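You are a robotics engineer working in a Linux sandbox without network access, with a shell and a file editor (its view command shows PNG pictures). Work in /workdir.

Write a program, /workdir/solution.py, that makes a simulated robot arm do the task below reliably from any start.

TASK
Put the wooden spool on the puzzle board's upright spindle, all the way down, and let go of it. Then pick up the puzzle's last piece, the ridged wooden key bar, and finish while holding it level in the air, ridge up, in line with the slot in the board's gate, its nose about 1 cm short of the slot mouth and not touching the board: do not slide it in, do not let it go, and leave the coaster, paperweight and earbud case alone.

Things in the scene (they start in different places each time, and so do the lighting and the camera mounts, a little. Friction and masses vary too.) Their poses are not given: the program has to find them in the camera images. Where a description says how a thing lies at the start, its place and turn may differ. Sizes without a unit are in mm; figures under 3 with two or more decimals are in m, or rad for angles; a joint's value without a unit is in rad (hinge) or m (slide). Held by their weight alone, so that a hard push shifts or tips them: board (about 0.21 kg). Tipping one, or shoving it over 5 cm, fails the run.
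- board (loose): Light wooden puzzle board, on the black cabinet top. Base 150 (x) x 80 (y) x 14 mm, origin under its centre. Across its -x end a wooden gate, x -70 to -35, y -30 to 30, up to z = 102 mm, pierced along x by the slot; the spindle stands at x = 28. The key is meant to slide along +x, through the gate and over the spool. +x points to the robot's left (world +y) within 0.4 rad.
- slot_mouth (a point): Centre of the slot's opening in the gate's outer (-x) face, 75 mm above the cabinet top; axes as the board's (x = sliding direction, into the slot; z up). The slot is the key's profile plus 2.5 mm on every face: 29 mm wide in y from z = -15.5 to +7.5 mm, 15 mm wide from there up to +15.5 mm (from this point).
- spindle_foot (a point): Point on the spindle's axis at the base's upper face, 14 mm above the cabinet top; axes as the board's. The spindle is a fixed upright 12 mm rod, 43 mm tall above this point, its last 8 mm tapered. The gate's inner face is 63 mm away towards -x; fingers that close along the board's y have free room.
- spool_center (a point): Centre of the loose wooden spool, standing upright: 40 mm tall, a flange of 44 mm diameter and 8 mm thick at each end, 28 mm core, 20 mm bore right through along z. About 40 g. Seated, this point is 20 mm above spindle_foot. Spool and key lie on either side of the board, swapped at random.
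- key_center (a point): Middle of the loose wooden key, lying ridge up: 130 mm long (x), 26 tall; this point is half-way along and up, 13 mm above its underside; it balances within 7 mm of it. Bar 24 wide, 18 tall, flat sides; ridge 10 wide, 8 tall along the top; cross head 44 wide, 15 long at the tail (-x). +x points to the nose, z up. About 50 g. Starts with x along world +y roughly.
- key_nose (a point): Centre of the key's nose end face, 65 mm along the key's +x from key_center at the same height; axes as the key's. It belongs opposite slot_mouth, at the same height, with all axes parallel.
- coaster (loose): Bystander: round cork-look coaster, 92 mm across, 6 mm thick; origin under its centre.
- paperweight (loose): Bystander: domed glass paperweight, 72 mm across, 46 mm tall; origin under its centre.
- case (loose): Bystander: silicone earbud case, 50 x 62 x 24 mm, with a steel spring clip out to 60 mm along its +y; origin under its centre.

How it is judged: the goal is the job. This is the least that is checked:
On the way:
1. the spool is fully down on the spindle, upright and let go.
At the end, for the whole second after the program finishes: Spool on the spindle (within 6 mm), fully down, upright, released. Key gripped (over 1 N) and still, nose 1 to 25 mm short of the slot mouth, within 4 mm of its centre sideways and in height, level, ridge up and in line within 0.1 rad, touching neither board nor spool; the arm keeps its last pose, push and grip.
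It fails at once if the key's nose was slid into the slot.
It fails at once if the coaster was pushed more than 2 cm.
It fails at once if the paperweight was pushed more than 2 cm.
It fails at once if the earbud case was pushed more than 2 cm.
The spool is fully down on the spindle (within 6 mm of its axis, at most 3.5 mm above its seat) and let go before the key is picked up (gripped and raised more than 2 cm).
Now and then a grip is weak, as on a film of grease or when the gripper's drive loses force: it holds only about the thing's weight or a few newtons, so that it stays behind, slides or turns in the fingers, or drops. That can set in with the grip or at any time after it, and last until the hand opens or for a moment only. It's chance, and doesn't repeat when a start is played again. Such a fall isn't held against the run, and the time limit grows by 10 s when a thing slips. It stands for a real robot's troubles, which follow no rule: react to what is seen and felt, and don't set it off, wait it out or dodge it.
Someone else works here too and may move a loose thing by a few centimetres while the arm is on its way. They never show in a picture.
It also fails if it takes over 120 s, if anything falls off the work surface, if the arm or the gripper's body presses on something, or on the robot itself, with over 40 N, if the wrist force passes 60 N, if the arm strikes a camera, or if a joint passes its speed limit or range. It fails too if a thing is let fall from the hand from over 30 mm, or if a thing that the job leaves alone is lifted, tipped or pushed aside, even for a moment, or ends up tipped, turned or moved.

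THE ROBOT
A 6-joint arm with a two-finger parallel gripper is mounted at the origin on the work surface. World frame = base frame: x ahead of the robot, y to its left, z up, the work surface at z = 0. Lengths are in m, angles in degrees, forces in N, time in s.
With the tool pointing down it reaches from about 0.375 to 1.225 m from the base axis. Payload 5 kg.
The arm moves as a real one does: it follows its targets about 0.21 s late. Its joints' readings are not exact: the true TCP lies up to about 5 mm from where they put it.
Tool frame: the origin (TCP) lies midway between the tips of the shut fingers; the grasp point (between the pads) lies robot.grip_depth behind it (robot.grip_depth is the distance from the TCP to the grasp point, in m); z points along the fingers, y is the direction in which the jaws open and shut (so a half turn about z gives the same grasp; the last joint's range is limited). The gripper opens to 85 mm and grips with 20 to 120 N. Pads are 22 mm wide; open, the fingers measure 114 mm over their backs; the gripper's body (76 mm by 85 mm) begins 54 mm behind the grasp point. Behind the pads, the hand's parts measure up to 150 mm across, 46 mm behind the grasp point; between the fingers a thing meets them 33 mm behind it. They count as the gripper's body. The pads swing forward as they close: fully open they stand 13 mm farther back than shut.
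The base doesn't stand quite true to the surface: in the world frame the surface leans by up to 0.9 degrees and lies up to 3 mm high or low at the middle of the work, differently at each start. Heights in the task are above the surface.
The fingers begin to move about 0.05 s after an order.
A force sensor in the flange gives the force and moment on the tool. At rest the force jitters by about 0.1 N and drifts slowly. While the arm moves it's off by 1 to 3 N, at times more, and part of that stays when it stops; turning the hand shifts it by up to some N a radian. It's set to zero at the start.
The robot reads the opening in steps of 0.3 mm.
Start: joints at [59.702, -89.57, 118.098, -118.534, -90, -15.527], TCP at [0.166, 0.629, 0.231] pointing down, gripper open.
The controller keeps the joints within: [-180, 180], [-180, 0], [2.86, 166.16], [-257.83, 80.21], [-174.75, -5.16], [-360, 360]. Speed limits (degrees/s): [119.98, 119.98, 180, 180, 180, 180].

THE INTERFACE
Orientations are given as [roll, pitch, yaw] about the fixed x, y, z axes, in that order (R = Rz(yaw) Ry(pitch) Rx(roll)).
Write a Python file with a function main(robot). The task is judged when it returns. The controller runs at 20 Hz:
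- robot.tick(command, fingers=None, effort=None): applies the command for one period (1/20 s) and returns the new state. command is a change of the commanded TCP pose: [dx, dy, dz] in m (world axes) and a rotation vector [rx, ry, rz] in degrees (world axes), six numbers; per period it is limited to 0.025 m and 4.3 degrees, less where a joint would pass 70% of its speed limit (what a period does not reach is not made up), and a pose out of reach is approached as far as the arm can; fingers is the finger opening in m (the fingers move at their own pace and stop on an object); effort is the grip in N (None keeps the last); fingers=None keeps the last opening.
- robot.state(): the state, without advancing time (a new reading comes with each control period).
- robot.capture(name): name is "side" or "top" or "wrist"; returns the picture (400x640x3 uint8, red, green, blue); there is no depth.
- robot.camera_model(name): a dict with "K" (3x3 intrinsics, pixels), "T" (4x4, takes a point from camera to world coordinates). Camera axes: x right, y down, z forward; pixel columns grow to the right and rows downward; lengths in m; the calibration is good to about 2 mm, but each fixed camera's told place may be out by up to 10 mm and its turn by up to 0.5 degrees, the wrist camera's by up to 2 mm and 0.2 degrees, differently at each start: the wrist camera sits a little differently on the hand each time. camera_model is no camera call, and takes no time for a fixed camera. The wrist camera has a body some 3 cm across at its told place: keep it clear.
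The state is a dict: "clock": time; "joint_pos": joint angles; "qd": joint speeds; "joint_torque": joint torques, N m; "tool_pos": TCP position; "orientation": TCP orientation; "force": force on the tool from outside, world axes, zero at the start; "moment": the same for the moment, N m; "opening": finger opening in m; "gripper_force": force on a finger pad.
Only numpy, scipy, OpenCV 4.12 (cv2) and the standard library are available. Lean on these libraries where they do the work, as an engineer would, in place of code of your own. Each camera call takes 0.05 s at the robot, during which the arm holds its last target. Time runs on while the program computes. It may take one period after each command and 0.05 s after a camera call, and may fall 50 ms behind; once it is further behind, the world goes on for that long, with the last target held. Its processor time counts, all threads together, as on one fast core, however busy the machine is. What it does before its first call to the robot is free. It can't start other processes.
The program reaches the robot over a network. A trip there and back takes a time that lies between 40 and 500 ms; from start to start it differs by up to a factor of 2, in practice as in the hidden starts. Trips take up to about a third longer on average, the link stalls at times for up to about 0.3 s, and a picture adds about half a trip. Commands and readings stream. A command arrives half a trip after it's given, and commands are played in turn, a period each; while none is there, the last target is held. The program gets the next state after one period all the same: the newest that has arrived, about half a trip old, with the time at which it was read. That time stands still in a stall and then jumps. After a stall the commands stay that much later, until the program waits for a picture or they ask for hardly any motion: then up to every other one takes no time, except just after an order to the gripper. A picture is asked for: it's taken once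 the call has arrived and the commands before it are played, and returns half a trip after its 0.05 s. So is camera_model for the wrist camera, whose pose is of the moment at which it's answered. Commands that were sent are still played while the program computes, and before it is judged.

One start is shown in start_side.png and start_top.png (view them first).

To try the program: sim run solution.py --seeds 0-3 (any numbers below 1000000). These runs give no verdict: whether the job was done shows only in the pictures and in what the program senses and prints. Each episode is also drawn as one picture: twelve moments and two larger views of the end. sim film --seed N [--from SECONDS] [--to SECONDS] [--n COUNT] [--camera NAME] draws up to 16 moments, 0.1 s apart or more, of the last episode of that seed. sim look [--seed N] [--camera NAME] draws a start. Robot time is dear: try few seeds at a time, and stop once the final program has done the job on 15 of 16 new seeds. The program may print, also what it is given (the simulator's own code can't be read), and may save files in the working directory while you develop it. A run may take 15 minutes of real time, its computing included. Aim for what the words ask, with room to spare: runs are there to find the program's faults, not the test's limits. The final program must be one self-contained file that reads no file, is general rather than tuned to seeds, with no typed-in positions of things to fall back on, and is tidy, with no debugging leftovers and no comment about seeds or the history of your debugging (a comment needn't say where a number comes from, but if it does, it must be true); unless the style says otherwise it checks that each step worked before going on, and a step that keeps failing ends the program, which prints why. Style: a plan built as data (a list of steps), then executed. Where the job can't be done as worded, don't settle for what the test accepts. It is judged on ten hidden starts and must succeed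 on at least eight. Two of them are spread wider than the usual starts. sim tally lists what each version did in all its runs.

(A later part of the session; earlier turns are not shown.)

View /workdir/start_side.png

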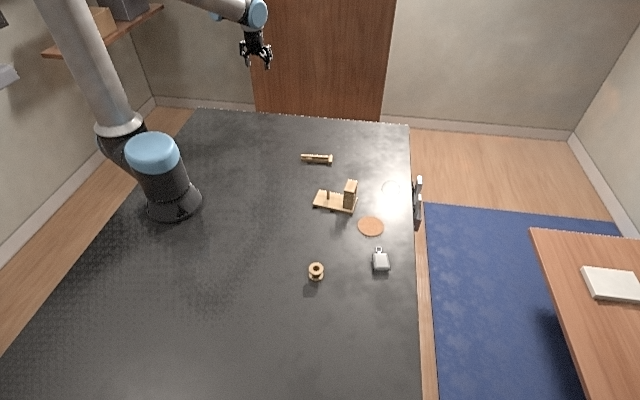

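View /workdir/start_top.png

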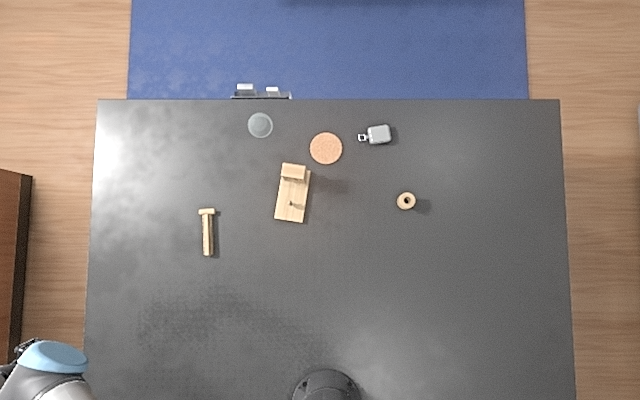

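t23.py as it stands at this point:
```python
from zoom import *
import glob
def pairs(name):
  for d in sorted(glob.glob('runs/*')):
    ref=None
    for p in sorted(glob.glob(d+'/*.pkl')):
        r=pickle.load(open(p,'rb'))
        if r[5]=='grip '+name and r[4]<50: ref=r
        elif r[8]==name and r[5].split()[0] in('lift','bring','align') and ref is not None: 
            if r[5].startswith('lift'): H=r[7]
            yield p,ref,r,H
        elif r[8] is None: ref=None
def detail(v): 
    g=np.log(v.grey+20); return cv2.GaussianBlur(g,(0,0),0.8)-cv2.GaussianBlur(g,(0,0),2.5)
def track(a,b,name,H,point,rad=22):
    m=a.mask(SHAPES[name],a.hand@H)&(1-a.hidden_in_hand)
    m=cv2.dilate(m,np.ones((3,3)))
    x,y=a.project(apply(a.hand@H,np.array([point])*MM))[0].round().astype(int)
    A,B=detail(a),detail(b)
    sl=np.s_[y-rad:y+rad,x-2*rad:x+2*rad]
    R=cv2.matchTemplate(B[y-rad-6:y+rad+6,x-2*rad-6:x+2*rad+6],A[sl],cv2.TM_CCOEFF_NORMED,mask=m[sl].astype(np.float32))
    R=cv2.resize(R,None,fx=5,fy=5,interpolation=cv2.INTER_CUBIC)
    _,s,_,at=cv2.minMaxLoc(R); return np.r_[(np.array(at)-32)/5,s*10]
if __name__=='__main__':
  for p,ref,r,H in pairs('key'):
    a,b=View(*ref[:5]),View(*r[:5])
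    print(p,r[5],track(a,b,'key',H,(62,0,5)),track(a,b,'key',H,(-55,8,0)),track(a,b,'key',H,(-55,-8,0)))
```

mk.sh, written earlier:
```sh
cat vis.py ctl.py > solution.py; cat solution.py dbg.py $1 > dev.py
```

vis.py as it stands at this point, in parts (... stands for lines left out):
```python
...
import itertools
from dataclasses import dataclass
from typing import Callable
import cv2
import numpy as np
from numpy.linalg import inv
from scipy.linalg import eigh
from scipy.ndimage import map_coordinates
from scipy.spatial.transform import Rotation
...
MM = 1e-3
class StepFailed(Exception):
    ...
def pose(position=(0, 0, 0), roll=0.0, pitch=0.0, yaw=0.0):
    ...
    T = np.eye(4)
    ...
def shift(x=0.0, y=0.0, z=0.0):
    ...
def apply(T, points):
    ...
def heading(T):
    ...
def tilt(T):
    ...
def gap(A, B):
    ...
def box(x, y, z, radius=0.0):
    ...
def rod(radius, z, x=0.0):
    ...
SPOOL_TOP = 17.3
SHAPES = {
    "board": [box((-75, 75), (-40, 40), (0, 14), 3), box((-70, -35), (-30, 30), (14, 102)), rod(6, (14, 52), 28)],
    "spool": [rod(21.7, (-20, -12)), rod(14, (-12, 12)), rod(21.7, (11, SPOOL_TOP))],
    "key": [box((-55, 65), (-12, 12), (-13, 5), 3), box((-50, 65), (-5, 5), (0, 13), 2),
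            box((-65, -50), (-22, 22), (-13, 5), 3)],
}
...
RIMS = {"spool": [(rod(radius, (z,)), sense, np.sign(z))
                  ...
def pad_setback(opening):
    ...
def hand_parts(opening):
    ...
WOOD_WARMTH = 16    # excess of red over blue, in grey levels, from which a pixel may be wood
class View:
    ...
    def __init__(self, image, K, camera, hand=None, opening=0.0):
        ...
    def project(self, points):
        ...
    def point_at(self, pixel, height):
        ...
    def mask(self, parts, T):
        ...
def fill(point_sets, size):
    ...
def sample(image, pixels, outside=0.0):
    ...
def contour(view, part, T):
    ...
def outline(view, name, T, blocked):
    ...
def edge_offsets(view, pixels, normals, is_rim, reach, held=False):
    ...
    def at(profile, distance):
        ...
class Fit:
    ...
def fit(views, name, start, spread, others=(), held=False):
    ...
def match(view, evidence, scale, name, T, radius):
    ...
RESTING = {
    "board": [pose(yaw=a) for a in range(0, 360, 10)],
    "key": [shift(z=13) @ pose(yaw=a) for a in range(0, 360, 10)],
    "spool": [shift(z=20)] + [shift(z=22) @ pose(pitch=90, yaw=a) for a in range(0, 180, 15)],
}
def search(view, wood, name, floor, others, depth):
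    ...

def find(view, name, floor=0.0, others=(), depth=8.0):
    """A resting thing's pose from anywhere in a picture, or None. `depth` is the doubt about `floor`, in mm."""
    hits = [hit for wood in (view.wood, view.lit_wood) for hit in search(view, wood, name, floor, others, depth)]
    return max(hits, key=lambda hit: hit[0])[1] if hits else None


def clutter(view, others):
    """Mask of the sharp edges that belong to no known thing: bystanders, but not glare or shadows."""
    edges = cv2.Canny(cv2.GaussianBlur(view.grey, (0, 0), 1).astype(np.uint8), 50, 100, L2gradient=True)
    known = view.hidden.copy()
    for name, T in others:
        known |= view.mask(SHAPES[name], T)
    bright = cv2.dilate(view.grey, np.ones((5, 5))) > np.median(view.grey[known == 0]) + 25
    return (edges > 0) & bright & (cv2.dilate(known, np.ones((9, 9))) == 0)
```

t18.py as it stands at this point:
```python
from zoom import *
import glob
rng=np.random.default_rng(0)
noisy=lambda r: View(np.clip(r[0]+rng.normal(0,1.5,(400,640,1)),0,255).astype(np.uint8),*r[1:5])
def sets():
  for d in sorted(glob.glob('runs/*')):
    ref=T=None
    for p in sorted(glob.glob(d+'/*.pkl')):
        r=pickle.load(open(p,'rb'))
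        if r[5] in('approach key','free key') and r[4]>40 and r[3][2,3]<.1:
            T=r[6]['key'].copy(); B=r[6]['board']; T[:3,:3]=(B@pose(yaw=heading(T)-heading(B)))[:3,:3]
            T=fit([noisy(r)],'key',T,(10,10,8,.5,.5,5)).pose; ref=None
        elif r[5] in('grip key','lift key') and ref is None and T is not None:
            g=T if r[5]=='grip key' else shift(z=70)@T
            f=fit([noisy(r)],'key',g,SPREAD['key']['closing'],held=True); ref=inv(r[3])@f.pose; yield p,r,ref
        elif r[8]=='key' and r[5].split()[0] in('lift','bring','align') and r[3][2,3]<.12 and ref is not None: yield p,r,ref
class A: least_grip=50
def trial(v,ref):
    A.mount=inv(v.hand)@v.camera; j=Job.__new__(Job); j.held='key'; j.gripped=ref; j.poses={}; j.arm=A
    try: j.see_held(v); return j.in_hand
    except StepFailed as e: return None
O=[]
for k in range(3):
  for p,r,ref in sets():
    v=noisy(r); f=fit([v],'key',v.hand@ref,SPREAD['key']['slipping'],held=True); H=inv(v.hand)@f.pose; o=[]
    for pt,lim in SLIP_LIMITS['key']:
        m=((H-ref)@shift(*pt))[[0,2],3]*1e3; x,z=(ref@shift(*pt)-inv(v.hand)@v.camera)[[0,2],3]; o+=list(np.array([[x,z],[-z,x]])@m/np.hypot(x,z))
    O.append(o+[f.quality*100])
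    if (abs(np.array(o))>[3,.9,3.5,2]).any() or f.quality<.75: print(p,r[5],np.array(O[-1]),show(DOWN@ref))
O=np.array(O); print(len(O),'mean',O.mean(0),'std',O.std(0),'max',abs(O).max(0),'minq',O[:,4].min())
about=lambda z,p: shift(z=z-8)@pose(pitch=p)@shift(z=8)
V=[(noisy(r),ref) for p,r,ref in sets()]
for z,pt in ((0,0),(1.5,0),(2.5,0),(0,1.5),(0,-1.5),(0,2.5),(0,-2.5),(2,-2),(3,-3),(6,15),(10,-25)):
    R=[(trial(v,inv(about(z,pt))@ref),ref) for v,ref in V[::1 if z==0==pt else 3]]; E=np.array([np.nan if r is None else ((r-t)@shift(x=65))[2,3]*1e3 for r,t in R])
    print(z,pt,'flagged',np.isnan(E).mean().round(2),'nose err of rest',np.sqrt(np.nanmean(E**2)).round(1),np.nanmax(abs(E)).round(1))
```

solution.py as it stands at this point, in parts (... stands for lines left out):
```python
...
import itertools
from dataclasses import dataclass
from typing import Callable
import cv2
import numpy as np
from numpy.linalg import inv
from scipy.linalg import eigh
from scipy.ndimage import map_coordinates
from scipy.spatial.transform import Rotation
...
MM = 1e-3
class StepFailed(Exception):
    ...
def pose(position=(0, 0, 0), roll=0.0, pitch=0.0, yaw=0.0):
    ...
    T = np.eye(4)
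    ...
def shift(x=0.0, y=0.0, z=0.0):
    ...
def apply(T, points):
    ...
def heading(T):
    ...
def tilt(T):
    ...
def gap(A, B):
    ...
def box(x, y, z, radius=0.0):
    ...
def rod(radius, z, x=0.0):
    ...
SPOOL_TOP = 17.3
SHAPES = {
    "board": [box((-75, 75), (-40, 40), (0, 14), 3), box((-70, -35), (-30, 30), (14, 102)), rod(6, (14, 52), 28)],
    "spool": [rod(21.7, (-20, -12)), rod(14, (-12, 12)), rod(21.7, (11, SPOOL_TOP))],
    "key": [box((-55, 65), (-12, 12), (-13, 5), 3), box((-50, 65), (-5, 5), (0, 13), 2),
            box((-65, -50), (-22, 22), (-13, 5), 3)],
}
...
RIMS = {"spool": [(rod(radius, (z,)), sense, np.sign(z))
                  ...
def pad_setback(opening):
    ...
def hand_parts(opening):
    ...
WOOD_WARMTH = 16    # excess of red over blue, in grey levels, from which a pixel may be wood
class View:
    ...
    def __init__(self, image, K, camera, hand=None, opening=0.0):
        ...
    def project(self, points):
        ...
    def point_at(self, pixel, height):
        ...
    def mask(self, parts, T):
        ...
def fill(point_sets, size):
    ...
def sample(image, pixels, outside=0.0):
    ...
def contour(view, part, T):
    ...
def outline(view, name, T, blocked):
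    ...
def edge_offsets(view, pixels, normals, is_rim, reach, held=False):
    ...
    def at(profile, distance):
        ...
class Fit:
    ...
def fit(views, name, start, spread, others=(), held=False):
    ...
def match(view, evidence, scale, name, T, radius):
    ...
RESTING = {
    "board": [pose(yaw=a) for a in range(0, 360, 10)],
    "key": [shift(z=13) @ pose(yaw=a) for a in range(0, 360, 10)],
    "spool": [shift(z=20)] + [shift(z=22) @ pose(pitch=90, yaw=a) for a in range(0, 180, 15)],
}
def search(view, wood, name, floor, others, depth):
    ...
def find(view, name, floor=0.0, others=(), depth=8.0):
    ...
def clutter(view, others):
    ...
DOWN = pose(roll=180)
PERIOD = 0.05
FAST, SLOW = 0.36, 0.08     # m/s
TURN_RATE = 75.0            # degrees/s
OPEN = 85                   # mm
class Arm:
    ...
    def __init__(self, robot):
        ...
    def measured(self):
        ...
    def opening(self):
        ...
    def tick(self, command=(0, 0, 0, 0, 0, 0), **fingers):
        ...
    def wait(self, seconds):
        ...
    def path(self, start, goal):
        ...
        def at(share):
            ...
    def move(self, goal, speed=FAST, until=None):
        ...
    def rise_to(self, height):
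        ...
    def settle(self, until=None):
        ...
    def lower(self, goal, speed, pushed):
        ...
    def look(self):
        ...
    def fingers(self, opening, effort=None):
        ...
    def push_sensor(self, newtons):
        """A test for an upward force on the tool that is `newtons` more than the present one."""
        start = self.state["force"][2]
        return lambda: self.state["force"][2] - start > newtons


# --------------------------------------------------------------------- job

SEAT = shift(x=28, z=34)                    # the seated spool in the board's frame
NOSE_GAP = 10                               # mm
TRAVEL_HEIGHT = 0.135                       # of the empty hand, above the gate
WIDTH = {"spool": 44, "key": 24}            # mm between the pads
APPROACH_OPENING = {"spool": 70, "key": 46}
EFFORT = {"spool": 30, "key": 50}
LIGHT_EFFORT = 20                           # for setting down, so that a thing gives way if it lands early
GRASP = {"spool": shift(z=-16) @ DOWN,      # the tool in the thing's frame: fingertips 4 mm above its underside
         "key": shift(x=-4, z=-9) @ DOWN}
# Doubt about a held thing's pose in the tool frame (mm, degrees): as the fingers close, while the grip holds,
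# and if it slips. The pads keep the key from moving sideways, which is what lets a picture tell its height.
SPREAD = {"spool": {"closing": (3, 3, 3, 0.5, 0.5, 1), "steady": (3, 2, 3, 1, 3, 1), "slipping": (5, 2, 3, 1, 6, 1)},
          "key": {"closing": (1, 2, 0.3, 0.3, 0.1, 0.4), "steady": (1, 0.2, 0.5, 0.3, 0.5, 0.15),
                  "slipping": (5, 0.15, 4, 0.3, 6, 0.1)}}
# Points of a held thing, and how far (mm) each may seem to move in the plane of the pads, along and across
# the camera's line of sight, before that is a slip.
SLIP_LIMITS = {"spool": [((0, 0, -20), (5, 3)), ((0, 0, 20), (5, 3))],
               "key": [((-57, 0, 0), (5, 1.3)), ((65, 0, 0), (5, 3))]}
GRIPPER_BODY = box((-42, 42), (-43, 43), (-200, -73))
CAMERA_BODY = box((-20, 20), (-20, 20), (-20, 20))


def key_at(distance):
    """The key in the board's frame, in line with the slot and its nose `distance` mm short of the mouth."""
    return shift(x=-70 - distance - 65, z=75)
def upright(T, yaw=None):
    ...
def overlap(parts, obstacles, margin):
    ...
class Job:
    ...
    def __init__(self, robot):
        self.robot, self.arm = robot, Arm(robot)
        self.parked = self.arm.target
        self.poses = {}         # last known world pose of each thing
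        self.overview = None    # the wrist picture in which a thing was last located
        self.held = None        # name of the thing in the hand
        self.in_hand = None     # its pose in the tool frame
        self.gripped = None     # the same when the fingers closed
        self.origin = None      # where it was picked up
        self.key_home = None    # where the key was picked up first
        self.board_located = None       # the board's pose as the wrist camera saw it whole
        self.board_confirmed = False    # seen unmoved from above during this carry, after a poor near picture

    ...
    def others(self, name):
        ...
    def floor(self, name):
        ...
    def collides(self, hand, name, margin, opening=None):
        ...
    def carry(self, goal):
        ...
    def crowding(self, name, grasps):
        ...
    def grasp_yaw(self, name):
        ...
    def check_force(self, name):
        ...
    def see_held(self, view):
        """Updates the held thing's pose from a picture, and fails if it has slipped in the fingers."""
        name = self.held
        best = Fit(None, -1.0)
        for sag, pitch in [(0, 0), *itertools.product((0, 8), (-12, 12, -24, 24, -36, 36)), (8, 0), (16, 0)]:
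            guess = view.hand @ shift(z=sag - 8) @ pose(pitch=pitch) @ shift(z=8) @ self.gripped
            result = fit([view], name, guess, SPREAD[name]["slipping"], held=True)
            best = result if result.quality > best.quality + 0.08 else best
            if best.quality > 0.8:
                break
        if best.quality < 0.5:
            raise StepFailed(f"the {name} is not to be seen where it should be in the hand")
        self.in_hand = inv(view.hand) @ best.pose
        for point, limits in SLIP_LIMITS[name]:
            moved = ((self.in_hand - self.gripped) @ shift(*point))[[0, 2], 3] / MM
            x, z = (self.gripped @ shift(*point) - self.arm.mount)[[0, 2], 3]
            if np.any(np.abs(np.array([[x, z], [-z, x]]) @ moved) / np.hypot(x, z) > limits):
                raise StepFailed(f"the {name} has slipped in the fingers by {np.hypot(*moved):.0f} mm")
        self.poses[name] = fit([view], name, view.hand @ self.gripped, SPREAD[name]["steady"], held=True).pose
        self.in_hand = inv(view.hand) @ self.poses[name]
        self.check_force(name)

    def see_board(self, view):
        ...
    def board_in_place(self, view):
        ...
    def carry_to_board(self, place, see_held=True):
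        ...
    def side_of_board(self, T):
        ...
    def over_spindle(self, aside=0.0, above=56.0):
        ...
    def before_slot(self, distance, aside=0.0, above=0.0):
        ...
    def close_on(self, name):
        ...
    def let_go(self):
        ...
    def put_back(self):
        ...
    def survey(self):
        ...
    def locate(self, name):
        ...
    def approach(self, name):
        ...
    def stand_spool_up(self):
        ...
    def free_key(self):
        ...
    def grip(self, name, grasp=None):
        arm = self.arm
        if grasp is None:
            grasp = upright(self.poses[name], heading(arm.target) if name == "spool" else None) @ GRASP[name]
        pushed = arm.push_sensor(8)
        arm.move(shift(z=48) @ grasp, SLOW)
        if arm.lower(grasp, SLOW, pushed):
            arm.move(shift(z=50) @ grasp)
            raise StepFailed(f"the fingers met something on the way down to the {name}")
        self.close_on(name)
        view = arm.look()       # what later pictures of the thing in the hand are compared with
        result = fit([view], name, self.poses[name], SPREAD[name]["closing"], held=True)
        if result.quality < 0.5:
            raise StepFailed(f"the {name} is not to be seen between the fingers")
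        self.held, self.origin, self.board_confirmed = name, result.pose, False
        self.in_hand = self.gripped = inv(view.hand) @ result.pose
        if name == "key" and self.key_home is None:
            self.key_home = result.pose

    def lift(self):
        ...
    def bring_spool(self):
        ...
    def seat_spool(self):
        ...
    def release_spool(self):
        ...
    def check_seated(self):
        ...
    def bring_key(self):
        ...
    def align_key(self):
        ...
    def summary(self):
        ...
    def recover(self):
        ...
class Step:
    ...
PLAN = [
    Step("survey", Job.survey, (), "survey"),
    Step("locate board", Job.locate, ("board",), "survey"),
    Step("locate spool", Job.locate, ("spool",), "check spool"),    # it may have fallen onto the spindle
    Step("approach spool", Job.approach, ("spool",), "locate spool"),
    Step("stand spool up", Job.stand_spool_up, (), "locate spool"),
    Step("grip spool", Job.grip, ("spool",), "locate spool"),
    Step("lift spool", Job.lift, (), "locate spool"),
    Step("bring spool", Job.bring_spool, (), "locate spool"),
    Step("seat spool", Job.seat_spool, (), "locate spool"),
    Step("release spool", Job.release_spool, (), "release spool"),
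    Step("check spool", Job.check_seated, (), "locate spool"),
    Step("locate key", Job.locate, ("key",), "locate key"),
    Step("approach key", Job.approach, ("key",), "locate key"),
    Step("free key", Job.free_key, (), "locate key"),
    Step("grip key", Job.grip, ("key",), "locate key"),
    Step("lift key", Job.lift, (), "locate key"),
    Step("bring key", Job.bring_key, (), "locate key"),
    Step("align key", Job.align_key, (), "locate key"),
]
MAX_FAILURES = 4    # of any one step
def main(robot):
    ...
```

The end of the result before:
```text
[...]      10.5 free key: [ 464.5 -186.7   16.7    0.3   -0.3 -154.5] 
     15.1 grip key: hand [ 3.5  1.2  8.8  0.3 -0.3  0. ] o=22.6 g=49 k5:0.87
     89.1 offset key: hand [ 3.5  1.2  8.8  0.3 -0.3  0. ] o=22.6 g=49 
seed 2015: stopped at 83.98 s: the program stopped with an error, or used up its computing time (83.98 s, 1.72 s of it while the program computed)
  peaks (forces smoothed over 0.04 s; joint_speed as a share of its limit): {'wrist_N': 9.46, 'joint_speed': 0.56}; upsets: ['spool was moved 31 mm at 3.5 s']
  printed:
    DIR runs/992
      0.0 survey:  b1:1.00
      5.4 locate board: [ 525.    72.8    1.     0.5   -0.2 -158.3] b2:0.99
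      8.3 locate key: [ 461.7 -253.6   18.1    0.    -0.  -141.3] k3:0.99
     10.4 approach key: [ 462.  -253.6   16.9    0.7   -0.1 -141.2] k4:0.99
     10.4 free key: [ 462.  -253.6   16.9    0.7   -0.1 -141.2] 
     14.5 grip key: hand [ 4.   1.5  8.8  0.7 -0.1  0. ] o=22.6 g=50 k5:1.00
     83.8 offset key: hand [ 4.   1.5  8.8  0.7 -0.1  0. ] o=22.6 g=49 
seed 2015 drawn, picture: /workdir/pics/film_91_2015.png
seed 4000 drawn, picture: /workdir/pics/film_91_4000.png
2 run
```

```bash
cd /workdir && mkdir -p offs && mv runs/283 runs/992 offs/ && cat > t24.py <<'E'
from t23 import *
def track(a,b,name,H,point,rad=24,vis=None):
    m=cv2.dilate(a.mask(SHAPES[name],a.hand@H),np.ones((5,5)))&(1-cv2.dilate(a.hidden_in_hand,np.ones((5,5))))
    x,y=a.project(apply(a.hand@H,np.array([point])*MM))[0].round().astype(int)
    A,B=detail(a),detail(b)
    sl=np.s_[y-rad:y+rad,x-2*rad:x+2*rad]
    R=cv2.matchTemplate(B[y-rad-6:y+rad+6,x-2*rad-6:x+2*rad+6],A[sl],cv2.TM_CCOEFF_NORMED,mask=m[sl].astype(np.float32))
    if vis is not None: vis.append(np.hstack([a.grey[sl],a.grey[sl]*m[sl],128+A[sl]*600*m[sl]]))
    c=R[6,6]
    R=cv2.resize(R,None,fx=5,fy=5,interpolation=cv2.INTER_CUBIC)
    _,s,_,at=cv2.minMaxLoc(R); return np.r_[(np.array(at)-32)/5,s*10,c*10]
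class A: least_grip=50
def trial(v,ref):
    A.mount=inv(v.hand)@v.camera; j=Job.__new__(Job); j.held='key'; j.gripped=ref; j.poses={}; j.arm=A
    try: j.see_held(v); return 'ok'
    except StepFailed as e: return 'SLIP'
vis=[]
for d in ('283','992'):
    H,out=pickle.load(open(f'offs/{d}/offsets','rb')); L=lambda i: View(*pickle.load(open(f'offs/{d}/{i:02d}.pkl','rb'))[:5])
    a=L(5); track(a,a,'key',H,(-55,8,0),vis=vis); track(a,a,'key',H,(62,0,5),vis=vis)
    for tag,i in out: b=L(i); print(d,tag,track(a,b,'key',H,(62,0,5)),track(a,b,'key',H,(-55,8,0)),trial(b,H))
O=[]
for p,ref,r,H in pairs('key'):
    a,b=View(*ref[:5]),View(*r[:5]); O.append(np.r_[track(a,b,'key',H,(62,0,5)),track(a,b,'key',H,(-55,8,0))])
O=np.array(O); print(O.min(0),O.max(0),O.std(0))
cv2.imwrite('d/m.png',cv2.resize(np.clip(np.vstack(vis),0,255).astype(np.uint8),None,fx=4,fy=4,interpolation=cv2.INTER_NEAREST))
E
python3 t24.py
```

View /workdir/d/m.png

```text
283 (0, 0, 0) [0.  0.  9.3 9.3] [-0.2  0.2  9.5  9.5] SLIP
283 (1.5, 0, 0) [ 0.4 -0.2  9.4  8.9] [ 0.4 -0.4  8.8  8.4] SLIP
283 (2.5, 0, 0) [ 0.6 -0.4  9.2  8. ] [ 0.6 -0.4  7.8  7.4] SLIP
283 (0, 1.5, 0) [-0.4  0.8  8.8  8.2] [ 0.4 -0.4  9.1  8.8] SLIP
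283 (0, -1.5, 0) [ 0.4 -0.6  9.3  8.3] [-0.4  0.4  8.9  8.4] ok
283 (0, -2.5, 0) [ 0.6 -1.   9.1  7.5] [-0.4  0.4  8.7  8.2] ok
283 (0, 2.5, 0) [-0.4  1.2  8.2  7.2] [ 0.4 -0.4  8.6  8.2] SLIP
283 (2, -2, 0) [ 1.2 -1.2  8.4  5.2] [ 0.2 -0.2  9.2  9.1] SLIP
283 (2, 2, 0) [0.2 0.4 9.1 8.9] [ 0.4 -0.2  7.1  6.9] SLIP
283 (3, -3, 0) [ 1.4 -1.8  7.5  2.9] [ 0.4 -0.4  8.8  8.6] SLIP
283 (0, 0, 3) [ 0.  -6.4  8.4  7.7] [ 0.2 -0.2  8.1  8.1] SLIP
283 (0, 0, 0) [ 0.4 -0.2  9.4  9. ] [-0.2  0.   9.4  9.4] SLIP
992 (0, 0, 0) [-0.2 -0.2  9.4  9.3] [0.2 0.  9.4 9.4] ok
992 (1.5, 0, 0) [ 0.4 -0.4  9.3  8.5] [ 0.6 -2.   9.4  6. ] ok
992 (2.5, 0, 0) [ 0.8 -0.6  9.1  7.3] [ 1.  -3.4  9.3  3.7] SLIP
992 (0, 1.5, 0) [-0.6  0.4  8.7  7.7] [ 0.4 -1.6  9.5  7. ] ok
992 (0, -1.5, 0) [ 0.6 -0.6  9.3  8.2] [-0.4  1.4  9.6  7.4] ok
992 (0, -2.5, 0) [ 0.8 -0.6  9.   7.1] [-0.4  1.8  9.5  6.7] ok
992 (0, 2.5, 0) [-0.8  0.8  8.1  6.2] [ 0.6 -2.6  9.4  5.1] SLIP
992 (2, -2, 0) [ 1.6 -1.2  8.   3.6] [ 0.4 -0.8  9.4  8.5] ok
992 (2, 2, 0) [0.2 0.  8.8 8.8] [ 1.4 -4.8  9.3  2.6] SLIP
992 (3, -3, 0) [ 2.4 -1.4  6.8  1.3] [ 0.4 -1.2  9.3  7.7] SLIP
992 (0, 0, 3) [ 0.  -6.4  8.1  7.3] [ 0.  -4.2  8.6  4.6] ok
992 (0, 0, 0) [ 0.4 -0.4  9.4  8.9] [ 0.  -0.2  9.3  9.3] ok
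[-0.4 -0.8  5.9  5.5 -0.8 -1.2  2.9  2.5] [0.4 0.4 9.5 9.4 0.4 0.4 9.6 9.6] [0.2 0.3 1.  1.1 0.2 0.3 1.5 1.5]
```

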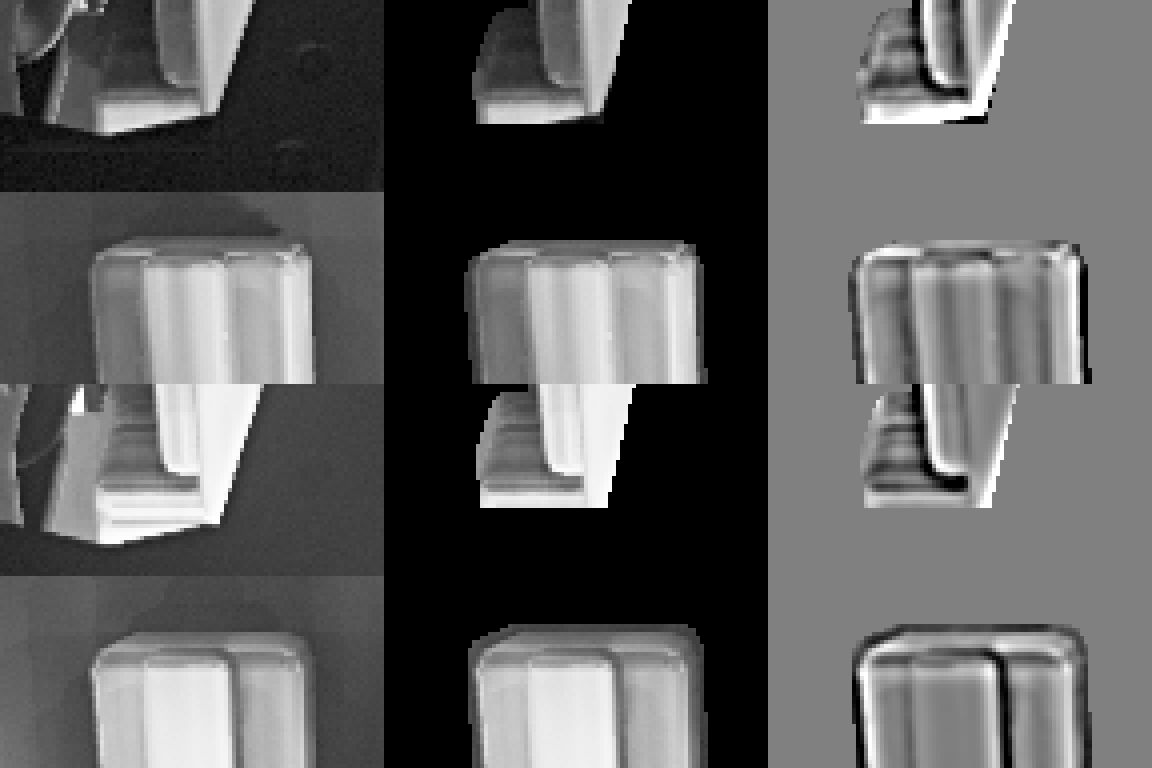

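```bash
cd /workdir && cat > t25.py <<'E'
from t23 import *
def sag(a,b,H,grow,rad,lo,hi,px=62):
    T=a.hand@H
    m=a.mask(SHAPES['key'],T); m=cv2.dilate(m,np.ones((grow,grow))) if grow>0 else cv2.erode(m,np.ones((-grow,-grow)))
    p,q=a.project(apply(T,np.array([[px,0,9],[px,0,8]])*MM)); x,y=p.round().astype(int)
    A,B=[cv2.GaussianBlur(np.log(v.grey+20),(0,0),lo)-cv2.GaussianBlur(np.log(v.grey+20),(0,0),hi) for v in (a,b)]
    sl=np.s_[y-rad:y+rad,x-48:x+48]
    R=cv2.matchTemplate(B[y-rad-8:y+rad+8,x-56:x+56],A[sl],cv2.TM_CCOEFF_NORMED,mask=m[sl].astype(np.float32))
    R=cv2.resize(R,None,fx=11,fy=11,interpolation=cv2.INTER_LANCZOS4)
    _,s,_,at=cv2.minMaxLoc(R); return (at[0]-R.shape[1]//2)/11/(q-p)[0],s
P=[(View(*ref[:5]),View(*r[:5]),H) for p,ref,r,H in pairs('key')]
Q=[];tr=[]
for d in ('283','992'):
    H,out=pickle.load(open(f'offs/{d}/offsets','rb')); L=lambda i: View(*pickle.load(open(f'offs/{d}/{i:02d}.pkl','rb'))[:5])
    for (z,p,x),i in out: Q.append((L(5),L(i),H)); tr.append(z-np.radians(p)*69)
print(len(P),np.array(tr))
for c in [(5,24,.8,2.5),(-3,24,.8,2.5),(-7,24,.8,2.5),(5,24,.6,1.5),(-5,24,.6,1.5),(5,14,.8,2.5),(7,30,.7,1.8,55),(-5,30,.7,1.8,55)]:
    N=np.array([sag(*x,*c) for x in P]); E=np.array([sag(*x,*c) for x in Q])
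    print(c,'noise %.2f max %.2f minscore %.2f'%(N[:,0].std(),abs(N[:,0]).max(),N[:,1].min()),'err %.2f'%np.std(E[:,0]-tr),'minscore %.2f'%E[:,1].min(),E[:,0])
E
python3 t25.py
```

```text
55 [ 0.   1.5  2.5 -1.8  1.8  3.  -3.   4.4 -0.4  6.6  0.   0.   0.   1.5  2.5 -1.8  1.8  3.  -3.   4.4 -0.4  6.6  0.   0. ]
(5, 24, 0.8, 2.5) noise 0.30 max 0.74 minscore 0.58 err 1.08 minscore 0.67 [ 0.   0.9  1.6 -0.7  0.9  1.6 -0.7  2.6  0.5  3.3  0.   0.7 -0.2  1.2  2.2 -1.7  1.5  2.2 -2.4  4.1  0.2  5.9 -0.2  0.7]
(-3, 24, 0.8, 2.5) noise 0.52 max 1.36 minscore 0.58 err 0.73 minscore 0.72 [ 0.2  1.4  2.1 -1.4  1.4  2.1 -2.1  3.8  0.7  4.7  0.   0.9 -0.2  1.   2.  -1.5  1.2  2.  -2.2  3.9  0.2  5.6 -0.2  0.5]
(-7, 24, 0.8, 2.5) noise 0.74 max 2.16 minscore 0.58 err 0.72 minscore 0.87 [ 0.2  1.9  2.6 -1.2  1.9  2.6 -1.9  4.5  0.9  6.1  0.   1.2 -0.2  1.   2.  -1.5  1.   2.  -2.   3.7  0.2  5.4 -0.2  0.7]
(5, 24, 0.6, 1.5) noise 0.15 max 0.43 minscore 0.54 err 1.25 minscore 0.47 [ 0.   0.7  1.4 -0.7  0.9  1.4 -0.2  2.3  0.2  2.6  0.   0.7  0.   1.2  2.4 -1.5  1.5  2.4 -2.2  4.4  0.5  6.1 -0.2  0.7]
(-5, 24, 0.6, 1.5) noise 0.75 max 3.02 minscore 0.47 err 0.75 minscore 0.66 [ 0.   1.4  2.6 -1.2  1.6  2.3 -1.9  4.   0.7  6.1 -0.2  0.9 -0.2  0.7  2.  -1.2  1.   1.7 -2.   3.4  0.2  5.1 -0.2  0.5]
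(5, 14, 0.8, 2.5) noise 0.37 max 0.75 minscore 0.55 err 1.06 minscore 0.65 [ 0.   0.9  1.6 -0.5  1.2  1.6 -0.7  2.8  0.5  3.3  0.   0.7 -0.2  1.2  2.2 -1.7  1.5  2.4 -2.4  4.4  0.2  6.3 -0.2  0.7]
(7, 30, 0.7, 1.8, 55) noise 0.19 max 0.45 minscore 0.56 err 1.28 minscore 0.61 [ 0.   0.7  1.2 -0.5  0.7  1.   0.   2.4  0.5  2.9  0.   0.5 -0.3  1.3  2.5 -1.5  1.5  2.3 -2.3  4.3  0.5  6.1 -0.3  0.8]
(-5, 30, 0.7, 1.8, 55) noise 0.76 max 3.12 minscore 0.52 err 0.88 minscore 0.77 [ 0.   1.2  2.7 -0.7  1.2  1.9 -1.2  3.9  0.7  5.6  0.   0.7 -0.5  0.8  1.8 -1.5  0.8  1.5 -2.   3.3  0.3  5.1 -0.3  0.5]
```

```bash
cd /workdir && python3 - <<'E'
v=open('vis.py').read()
v=v.replace('''def clutter(view, others):''','''def nose_sag(before, after, in_hand):
    """How far, in mm, the held key's nose has sunk in the hand between two pictures; 0 if they don't tell.

    The camera sits off the plane of the pads, so a sinking nose moves sideways in the picture.
    """
    T = before.hand @ in_hand
    nose, sunk = before.project(apply(T, np.array([[62, 0, 9], [62, 0, 8]]) * MM))
    key = cv2.erode(before.mask(SHAPES["key"], T), np.ones((3, 3)))
    old, new = (cv2.GaussianBlur(shade, (0, 0), 0.8) - cv2.GaussianBlur(shade, (0, 0), 2.5)
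                for shade in (np.log(before.grey + 20), np.log(after.grey + 20)))
    template, mask, window = (cv2.getRectSubPix(image, size, tuple(np.floor(nose) + 0.5)) for image, size in
                              ((old, (96, 48)), (np.float32(key), (96, 48)), (new, (112, 64))))
    scores = cv2.matchTemplate(window, template, cv2.TM_CCOEFF_NORMED, mask=mask)
    scores = cv2.resize(scores, None, fx=11, fy=11, interpolation=cv2.INTER_LANCZOS4)
    _, score, _, at = cv2.minMaxLoc(scores)
    return (at[0] - scores.shape[1] // 2) / 11 / (sunk - nose)[0] if score > 0.5 else 0.0


def clutter(view, others):''')
open('vis.py','w').write(v)
c=open('ctl.py').read()
c=c.replace('''# Points of a held thing, and how far (mm) each may seem to move in the plane of the pads, along and across
# the camera's line of sight, before that is a slip.
SLIP_LIMITS = {"spool": [((0, 0, -20), (5, 3)), ((0, 0, 20), (5, 3))],
               "key": [((-57, 0, 0), (5, 1.3)), ((65, 0, 0), (5, 3))]}
''','''# A held thing has slipped if one of its ends seems to have moved this far (mm) in the plane of the pads,
# along or across the camera's line of sight, or if the key's nose has risen or sunk by more than MAX_SAG.
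ENDS = {"spool": [(0, 0, -20), (0, 0, 20)], "key": [(-57, 0, 0), (65, 0, 0)]}
SLIP_LIMITS = {"spool": (5, 3), "key": (6.5, 3.5)}
MAX_SAG = 2.5
''')
c=c.replace('''for point, limits in SLIP_LIMITS[name]:''','''for point in ENDS[name]:''')
c=c.replace('''/ np.hypot(x, z) > limits):
                raise StepFailed(f"the {name} has slipped in the fingers by {np.hypot(*moved):.0f} mm")
''','''/ np.hypot(x, z) > SLIP_LIMITS[name]):
                raise StepFailed(f"the {name} has slipped in the fingers by {np.hypot(*moved):.0f} mm")
        sag = nose_sag(self.grip_view, view, self.gripped) if name == "key" else 0.0
        if abs(sag) > MAX_SAG:
            raise StepFailed(f"the key's nose has moved {abs(sag):.0f} mm in the fingers")
''')
c=c.replace('''        self.origin = None      # where''','''        self.grip_view = None   # the wrist picture of that moment
        self.origin = None      # where''')
c=c.replace('''        view = arm.look()       # what later pictures of the thing in the hand are compared with
''','''        view = self.grip_view = arm.look()
''')
open('ctl.py','w').write(c)
E
sh mk.sh; cat > t26.py <<'E'
from t23 import *
import time
class A: least_grip=50
def trial(a,v,ref):
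    A.mount=inv(v.hand)@v.camera; j=Job.__new__(Job); j.held='key'; j.gripped=ref; j.poses={}; j.arm=A; j.grip_view=a
    try: j.see_held(v); return 'ok', ((j.in_hand-ref)@shift(x=65))[2,3]*1e3
    except StepFailed as e: return str(e),0
for d in ('283','992'):
    H,out=pickle.load(open(f'offs/{d}/offsets','rb')); L=lambda i: View(*pickle.load(open(f'offs/{d}/{i:02d}.pkl','rb'))[:5])
    for (z,p,x),i in out: print(d,(z,p,x),'true %.1f'%(z-np.radians(p)*69),'sag %.1f'%nose_sag(L(5),L(i),H),'%s %.1f'%trial(L(5),L(i),H))
S=[]
for p,ref,r,H in pairs('key'):
    a,b=View(*ref[:5]),View(*r[:5]); t=time.time(); s=nose_sag(a,b,H); t=time.time()-t; o=trial(a,b,H); S.append((s,o[1],t*1e3))
    if o[0]!='ok': print(p,o)
S=np.array(S); print(len(S),S.mean(0),S.std(0),abs(S).max(0))
E
python3 t26.py; sed -e 's/SLIP_LIMITS\[.key.\]/zip(ENDS["key"],(0,0))/' -e '/^about=/,$d' -e 's/\[3,.9,3.5,2\]/[4,2,4,2.2]/' t18.py > t18b.py; python3 t18b.py
```

```text
283 (0, 0, 0) true 0.0 sag 0.2 ok -0.0
283 (1.5, 0, 0) true 1.5 sag 1.4 ok 0.4
283 (2.5, 0, 0) true 2.5 sag 2.1 ok 0.7
283 (0, 1.5, 0) true -1.8 sag -1.4 ok -0.1
283 (0, -1.5, 0) true 1.8 sag 1.4 ok 0.4
283 (0, -2.5, 0) true 3.0 sag 2.1 ok 0.5
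283 (0, 2.5, 0) true -3.0 sag -2.1 ok -0.1
283 (2, -2, 0) true 4.4 sag 3.8 the key's nose has moved 4 mm in the fingers 0.0
283 (2, 2, 0) true -0.4 sag 0.7 the key has slipped in the fingers by 6 mm 0.0
283 (3, -3, 0) true 6.6 sag 4.7 the key's nose has moved 5 mm in the fingers 0.0
283 (0, 0, 3) true 0.0 sag 0.0 ok 0.1
283 (0, 0, 0) true 0.0 sag 0.9 ok 0.1
992 (0, 0, 0) true 0.0 sag -0.2 ok 0.0
992 (1.5, 0, 0) true 1.5 sag 1.0 ok 0.4
992 (2.5, 0, 0) true 2.5 sag 2.0 ok 0.7
992 (0, 1.5, 0) true -1.8 sag -1.5 ok -0.4
992 (0, -1.5, 0) true 1.8 sag 1.2 ok 0.5
992 (0, -2.5, 0) true 3.0 sag 2.0 ok 0.6
992 (0, 2.5, 0) true -3.0 sag -2.2 ok -0.5
992 (2, -2, 0) true 4.4 sag 3.9 the key's nose has moved 4 mm in the fingers 0.0
992 (2, 2, 0) true -0.4 sag 0.2 ok 0.2
992 (3, -3, 0) true 6.6 sag 5.6 the key has slipped in the fingers by 7 mm 0.0
992 (0, 0, 3) true 0.0 sag -0.2 ok 0.2
992 (0, 0, 0) true 0.0 sag 0.5 ok 0.2
55 [0.1 0.1 6.2] [0.5 0.2 0.5] [1.4 0.6 7.8]
411 mean [ 0.3 -0.3  0.2  0.  95.3] std [0.6 0.3 0.8 0.4 5.3] max [  3.6   1.9   3.1   2.  100. ] minq 78.125
```

```bash
cd /workdir && sed -i 's/^MAX_SAG = 2.5/MAX_SAG = 2.2/' ctl.py && sh mk.sh && awk 'length>120' solution.py; md5sum solution.py && sim run solution.py --seeds 5000-5007 2>&1 | grep -v drawn
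```

```text
28f6e371581efdd49485fff43fc28dcd  solution.py
seed 5000: ran (44.4 s, 2.2 s of it while the program computed)
  peaks (forces smoothed over 0.04 s; joint_speed as a share of its limit): {'wrist_N': 15.22, 'joint_speed': 0.44}; upsets: ['spool was moved 32 mm at 3.1 s']
  printed:
    Done after 42.8 s: as seen, the spool is 1.4 mm off the spindle's axis and -0.5 mm from its seat; the key's nose is 9.9 mm short of the slot, -0.3 mm aside, -0.1 mm up, 0.1 degrees out of line, gripped with 49 N.
seed 5001: ran (46.35 s, 2.55 s of it while the program computed)
  peaks (forces smoothed over 0.04 s; joint_speed as a share of its limit): {'wrist_N': 11.83, 'joint_speed': 0.47}
  printed:
    Done after 44.7 s: as seen, the spool is 3.5 mm off the spindle's axis and +0.3 mm from its seat; the key's nose is 9.9 mm short of the slot, +0.4 mm aside, -0.0 mm up, 0.1 degrees out of line, gripped with 49 N.
seed 5002: ran (47.48 s, 2.69 s of it while the program computed)
  peaks (forces smoothed over 0.04 s; joint_speed as a share of its limit): {'wrist_N': 13.45, 'joint_speed': 0.51}; upsets: ['spool was moved 31 mm at 3.7 s']
  printed:
    Done after 45.8 s: as seen, the spool is 1.2 mm off the spindle's axis and -0.9 mm from its seat; the key's nose is 10.0 mm short of the slot, -0.2 mm aside, -0.0 mm up, 0.0 degrees out of line, gripped with 49 N.
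seed 5003: ran (45.88 s, 2.09 s of it while the program computed)
  peaks (forces smoothed over 0.04 s; joint_speed as a share of its limit): {'wrist_N': 13.66, 'joint_speed': 0.49}; upsets: ['spool was moved 25 mm at 6.8 s']
  printed:
    Done after 44.2 s: as seen, the spool is 0.8 mm off the spindle's axis and +0.4 mm from its seat; the key's nose is 10.0 mm short of the slot, +0.2 mm aside, -0.0 mm up, 0.0 degrees out of line, gripped with 50 N.
seed 5004: ran (49.0 s, 2.21 s of it while the program computed)
  peaks (forces smoothed over 0.04 s; joint_speed as a share of its limit): {'wrist_N': 20.8, 'joint_speed': 0.58}
  printed:
    Done after 47.3 s: as seen, the spool is 3.8 mm off the spindle's axis and +0.7 mm from its seat; the key's nose is 10.1 mm short of the slot, +0.2 mm aside, -0.1 mm up, 0.1 degrees out of line, gripped with 49 N.
seed 5005: ran (44.47 s, 1.88 s of it while the program computed)
  peaks (forces smoothed over 0.04 s; joint_speed as a share of its limit): {'wrist_N': 12.53, 'joint_speed': 0.5}
  printed:
    Done after 42.9 s: as seen, the spool is 2.8 mm off the spindle's axis and +1.4 mm from its seat; the key's nose is 9.8 mm short of the slot, +0.3 mm aside, +0.1 mm up, 0.1 degrees out of line, gripped with 50 N.
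seed 5006: ran (64.73 s, 2.38 s of it while the program computed)
  peaks (forces smoothed over 0.04 s; joint_speed as a share of its limit): {'wrist_N': 25.45, 'joint_speed': 0.53}
  printed:
    13.8 s, grip spool: the grip on the spool fell to 1 N
    46.0 s, grip key: the grip on the key fell to 1 N
    Done after 62.9 s: as seen, the spool is 3.6 mm off the spindle's axis and +0.1 mm from its seat; the key's nose is 10.2 mm short of the slot, +0.3 mm aside, -0.0 mm up, 0.1 degrees out of line, gripped with 50 N.
seed 5007: ran (44.47 s, 2.05 s of it while the program computed)
  peaks (forces smoothed over 0.04 s; joint_speed as a share of its limit): {'wrist_N': 16.43, 'joint_speed': 0.54}
  printed:
    Done after 42.9 s: as seen, the spool is 1.4 mm off the spindle's axis and -1.4 mm from its seat; the key's nose is 9.7 mm short of the slot, -0.3 mm aside, -0.1 mm up, 0.1 degrees out of line, gripped with 49 N.
8 run
```

```bash
cd /workdir && sim run solution.py --seeds 5008-5015 2>&1; sim tally | tail -4
```

```text
seed 5008: ran (47.38 s, 2.07 s of it while the program computed)
  peaks (forces smoothed over 0.04 s; joint_speed as a share of its limit): {'wrist_N': 11.46, 'joint_speed': 0.48}
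  printed:
    Done after 45.8 s: as seen, the spool is 1.5 mm off the spindle's axis and -1.1 mm from its seat; the key's nose is 10.2 mm short of the slot, -0.3 mm aside, -0.1 mm up, 0.1 degrees out of line, gripped with 49 N.
seed 5009: ran (47.01 s, 2.33 s of it while the program computed)
  peaks (forces smoothed over 0.04 s; joint_speed as a share of its limit): {'wrist_N': 15.1, 'joint_speed': 0.48}; upsets: ['spool was moved 29 mm at 3.4 s']
  printed:
    Done after 45.4 s: as seen, the spool is 2.0 mm off the spindle's axis and -1.1 mm from its seat; the key's nose is 10.1 mm short of the slot, -0.6 mm aside, -0.1 mm up, 0.1 degrees out of line, gripped with 49 N.
seed 5010: ran (56.03 s, 2.27 s of it while the program computed)
  peaks (forces smoothed over 0.04 s; joint_speed as a share of its limit): {'wrist_N': 11.99, 'joint_speed': 0.5}; upsets: ['spool was moved 34 mm at 3.8 s']
  printed:
    37.8 s, grip key: the grip on the key fell to 2 N
    Done after 54.4 s: as seen, the spool is 0.5 mm off the spindle's axis and -1.1 mm from its seat; the key's nose is 10.0 mm short of the slot, -0.5 mm aside, +0.1 mm up, 0.0 degrees out of line, gripped with 49 N.
seed 5011: ran (41.93 s, 1.85 s of it while the program computed)
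  peaks (forces smoothed over 0.04 s; joint_speed as a share of its limit): {'wrist_N': 7.28, 'joint_speed': 0.49}
  printed:
    Done after 40.4 s: as seen, the spool is 1.6 mm off the spindle's axis and +0.2 mm from its seat; the key's nose is 10.1 mm short of the slot, +0.2 mm aside, -0.1 mm up, 0.2 degrees out of line, gripped with 50 N.
seed 5012: ran (44.48 s, 2.32 s of it while the program computed)
  peaks (forces smoothed over 0.04 s; joint_speed as a share of its limit): {'wrist_N': 15.91, 'joint_speed': 0.53}
  printed:
    Done after 42.9 s: as seen, the spool is 1.6 mm off the spindle's axis and -1.2 mm from its seat; the key's nose is 9.8 mm short of the slot, -0.4 mm aside, -0.1 mm up, 0.1 degrees out of line, gripped with 49 N.
seed 5013: ran (50.14 s, 2.08 s of it while the program computed)
  peaks (forces smoothed over 0.04 s; joint_speed as a share of its limit): {'wrist_N': 12.45, 'joint_speed': 0.48}; upsets: ['spool was moved 25 mm at 4.3 s']
  printed:
    Done after 48.4 s: as seen, the spool is 1.5 mm off the spindle's axis and -0.3 mm from its seat; the key's nose is 10.0 mm short of the slot, -0.1 mm aside, -0.1 mm up, 0.0 degrees out of line, gripped with 49 N.
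seed 5014: ran (43.32 s, 1.94 s of it while the program computed)
  peaks (forces smoothed over 0.04 s; joint_speed as a share of its limit): {'wrist_N': 12.23, 'joint_speed': 0.52}
  printed:
    Done after 41.7 s: as seen, the spool is 1.6 mm off the spindle's axis and -0.7 mm from its seat; the key's nose is 9.7 mm short of the slot, -0.3 mm aside, +0.1 mm up, 0.0 degrees out of line, gripped with 49 N.
seed 5015: ran (49.24 s, 1.87 s of it while the program computed)
  peaks (forces smoothed over 0.04 s; joint_speed as a share of its limit): {'wrist_N': 20.4, 'joint_speed': 0.53}; upsets: ['spool was moved 31 mm at 7.5 s']
  printed:
    Done after 47.5 s: as seen, the spool is 2.0 mm off the spindle's axis and +1.1 mm from its seat; the key's nose is 10.2 mm short of the slot, +0.3 mm aside, -0.1 mm up, 0.1 degrees out of line, gripped with 49 N.
seed 5008 drawn, picture: /workdir/pics/film_107_5008.png
seed 5009 drawn, picture: /workdir/pics/film_107_5009.png
seed 5010 drawn, picture: /workdir/pics/film_107_5010.png
seed 5011 drawn, picture: /workdir/pics/film_107_5011.png
seed 5012 drawn, picture: /workdir/pics/film_107_5012.png
seed 5013 drawn, picture: /workdir/pics/film_107_5013.png
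seed 5014 drawn, picture: /workdir/pics/film_107_5014.png
seed 5015 drawn, picture: /workdir/pics/film_107_5015.png
8 run
version 20, solution.py: 8 runs, on seeds 4000-4007; peak wrist force 20 N, highest fall 1 mm, largest shift of a thing to be left alone 0 mm
version 21, dev.py: 1 runs, on seeds 4000; peak wrist force 17 N, highest fall 1 mm, largest shift of a thing to be left alone 0 mm
version 22, dev.py: 2 runs, on seeds 2015,4000; peak wrist force 10 N, highest fall 0 mm, largest shift of a thing to be left alone 0 mm
version 23, solution.py as it stands: 16 runs, on seeds 5000-5015; peak wrist force 25 N, highest fall 0 mm, largest shift of a thing to be left alone 0 mm
```

```bash
cd /workdir && python3 - <<'E'
import cv2,glob,numpy as np
t=[]
for s in range(5000,5016):
    im=cv2.imread(sorted(glob.glob(f'pics/film_*_{s}.png'))[-1])
    c=cv2.resize(im[675:1000,100:420],(300,300)); cv2.putText(c,str(s),(4,20),0,.6,(0,255,255),2); t.append(c)
cv2.imwrite('d/m.png',np.vstack([np.hstack(t[i:i+4]) for i in range(0,16,4)]))
E
grep -n -i -E "seed|debug|pickle|open\(|todo" solution.py; md5sum solution.py; grep -n "print(" solution.py
```

View /workdir/d/m.png

View /workdir/pics/film_107_5015.png

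```text
28f6e371581efdd49485fff43fc28dcd  solution.py
917:                print(f"putting the {self.held} back: {trouble}")
968:            print(f"{job.arm.state['clock']:.1f} s, {step.name}: {trouble}")
972:                print(f"Giving up: '{step.name}' failed {MAX_FAILURES} times.")
975:    print(f"Done after {job.arm.state['clock']:.1f} s: {job.summary()}")
```

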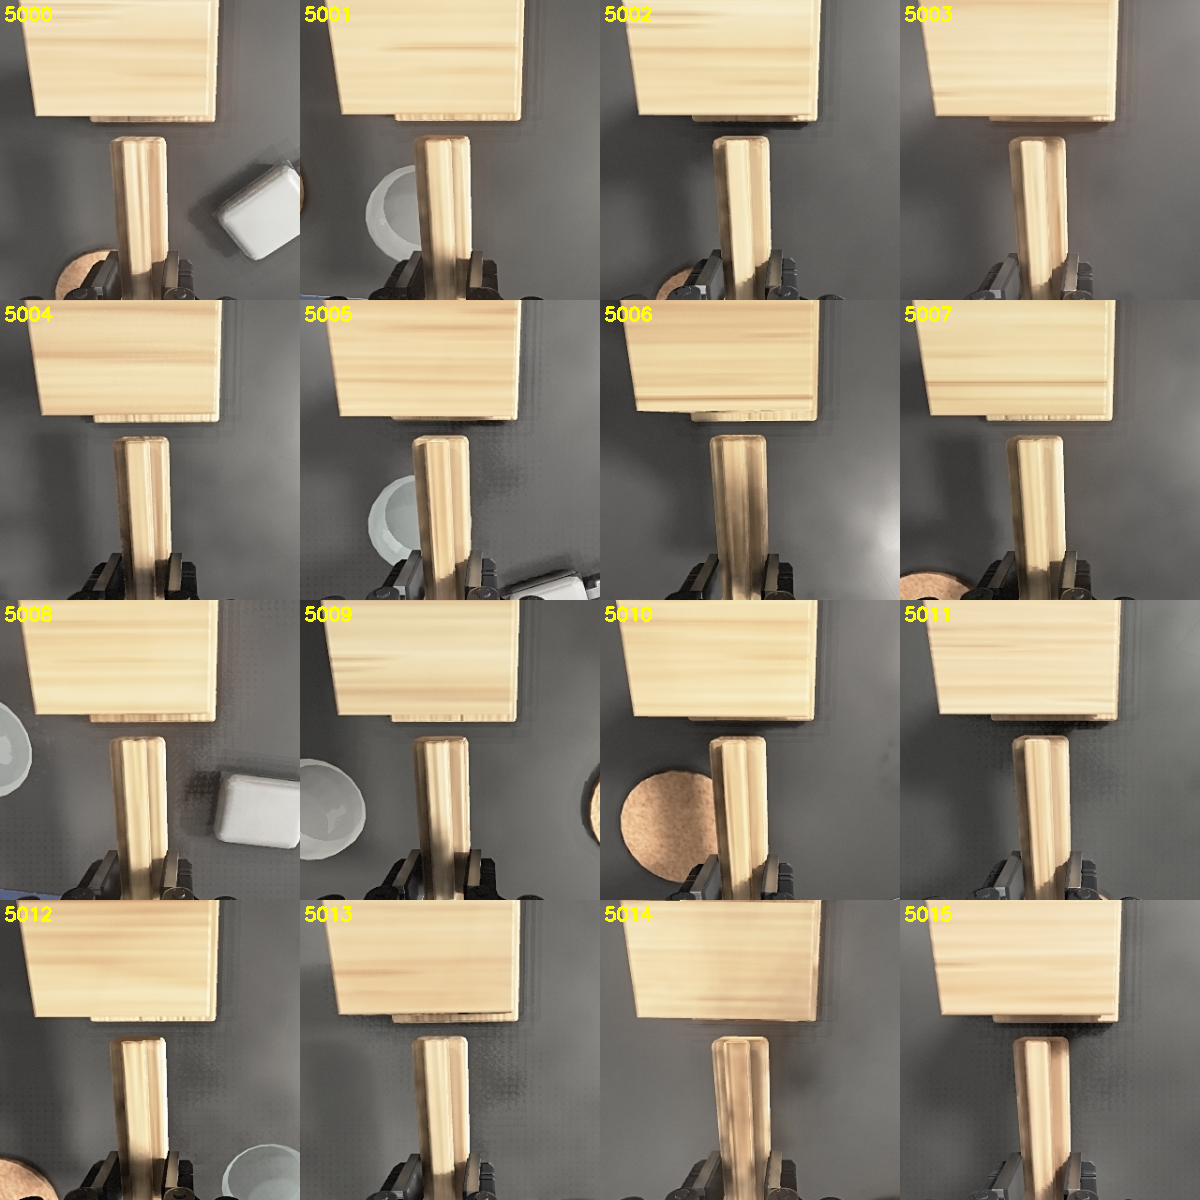

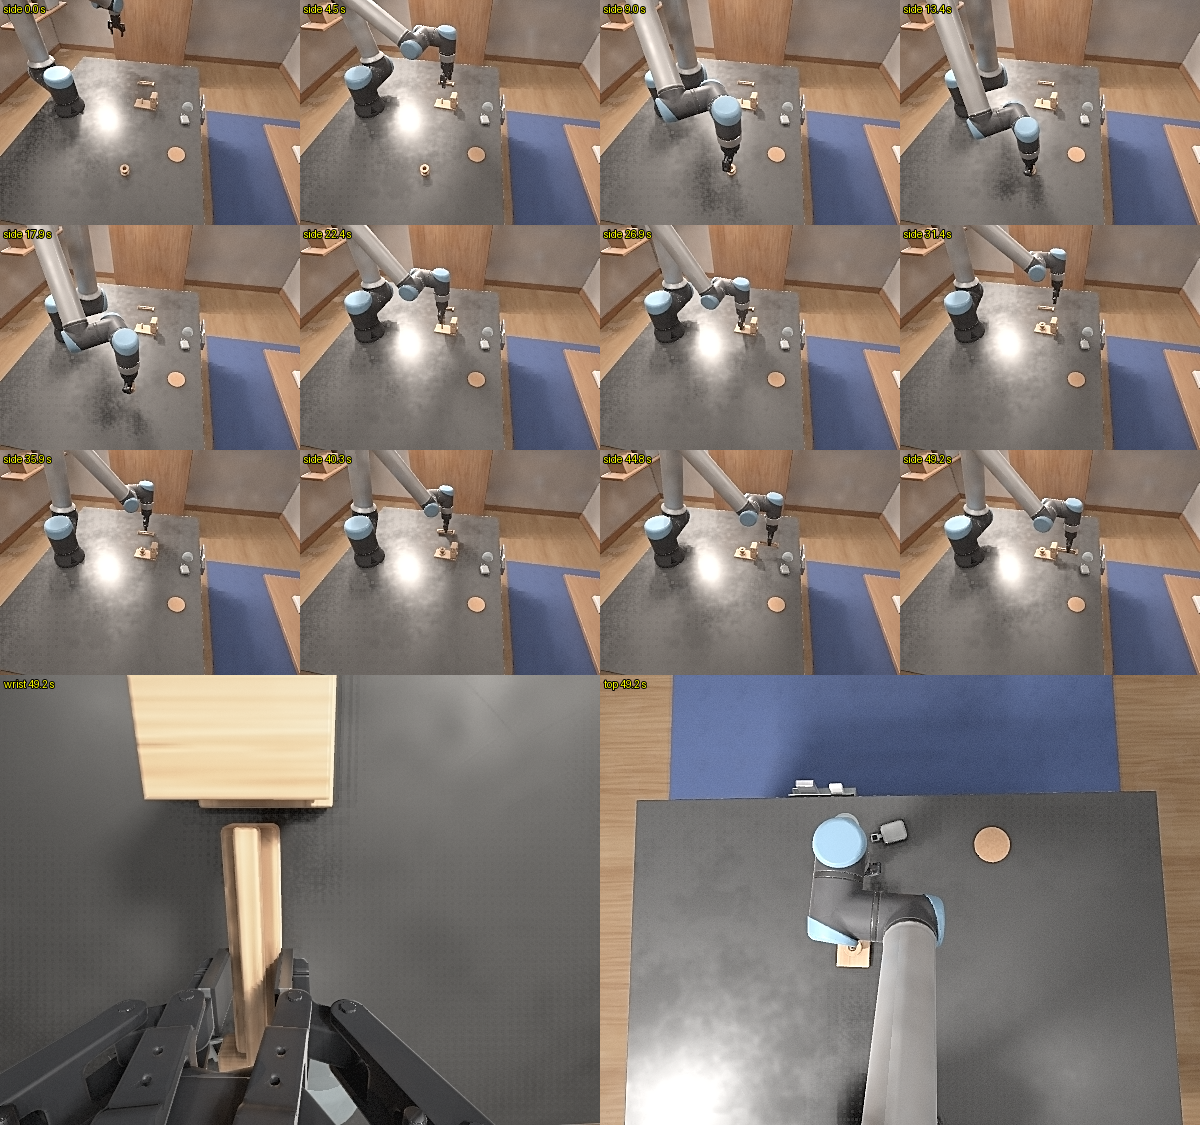

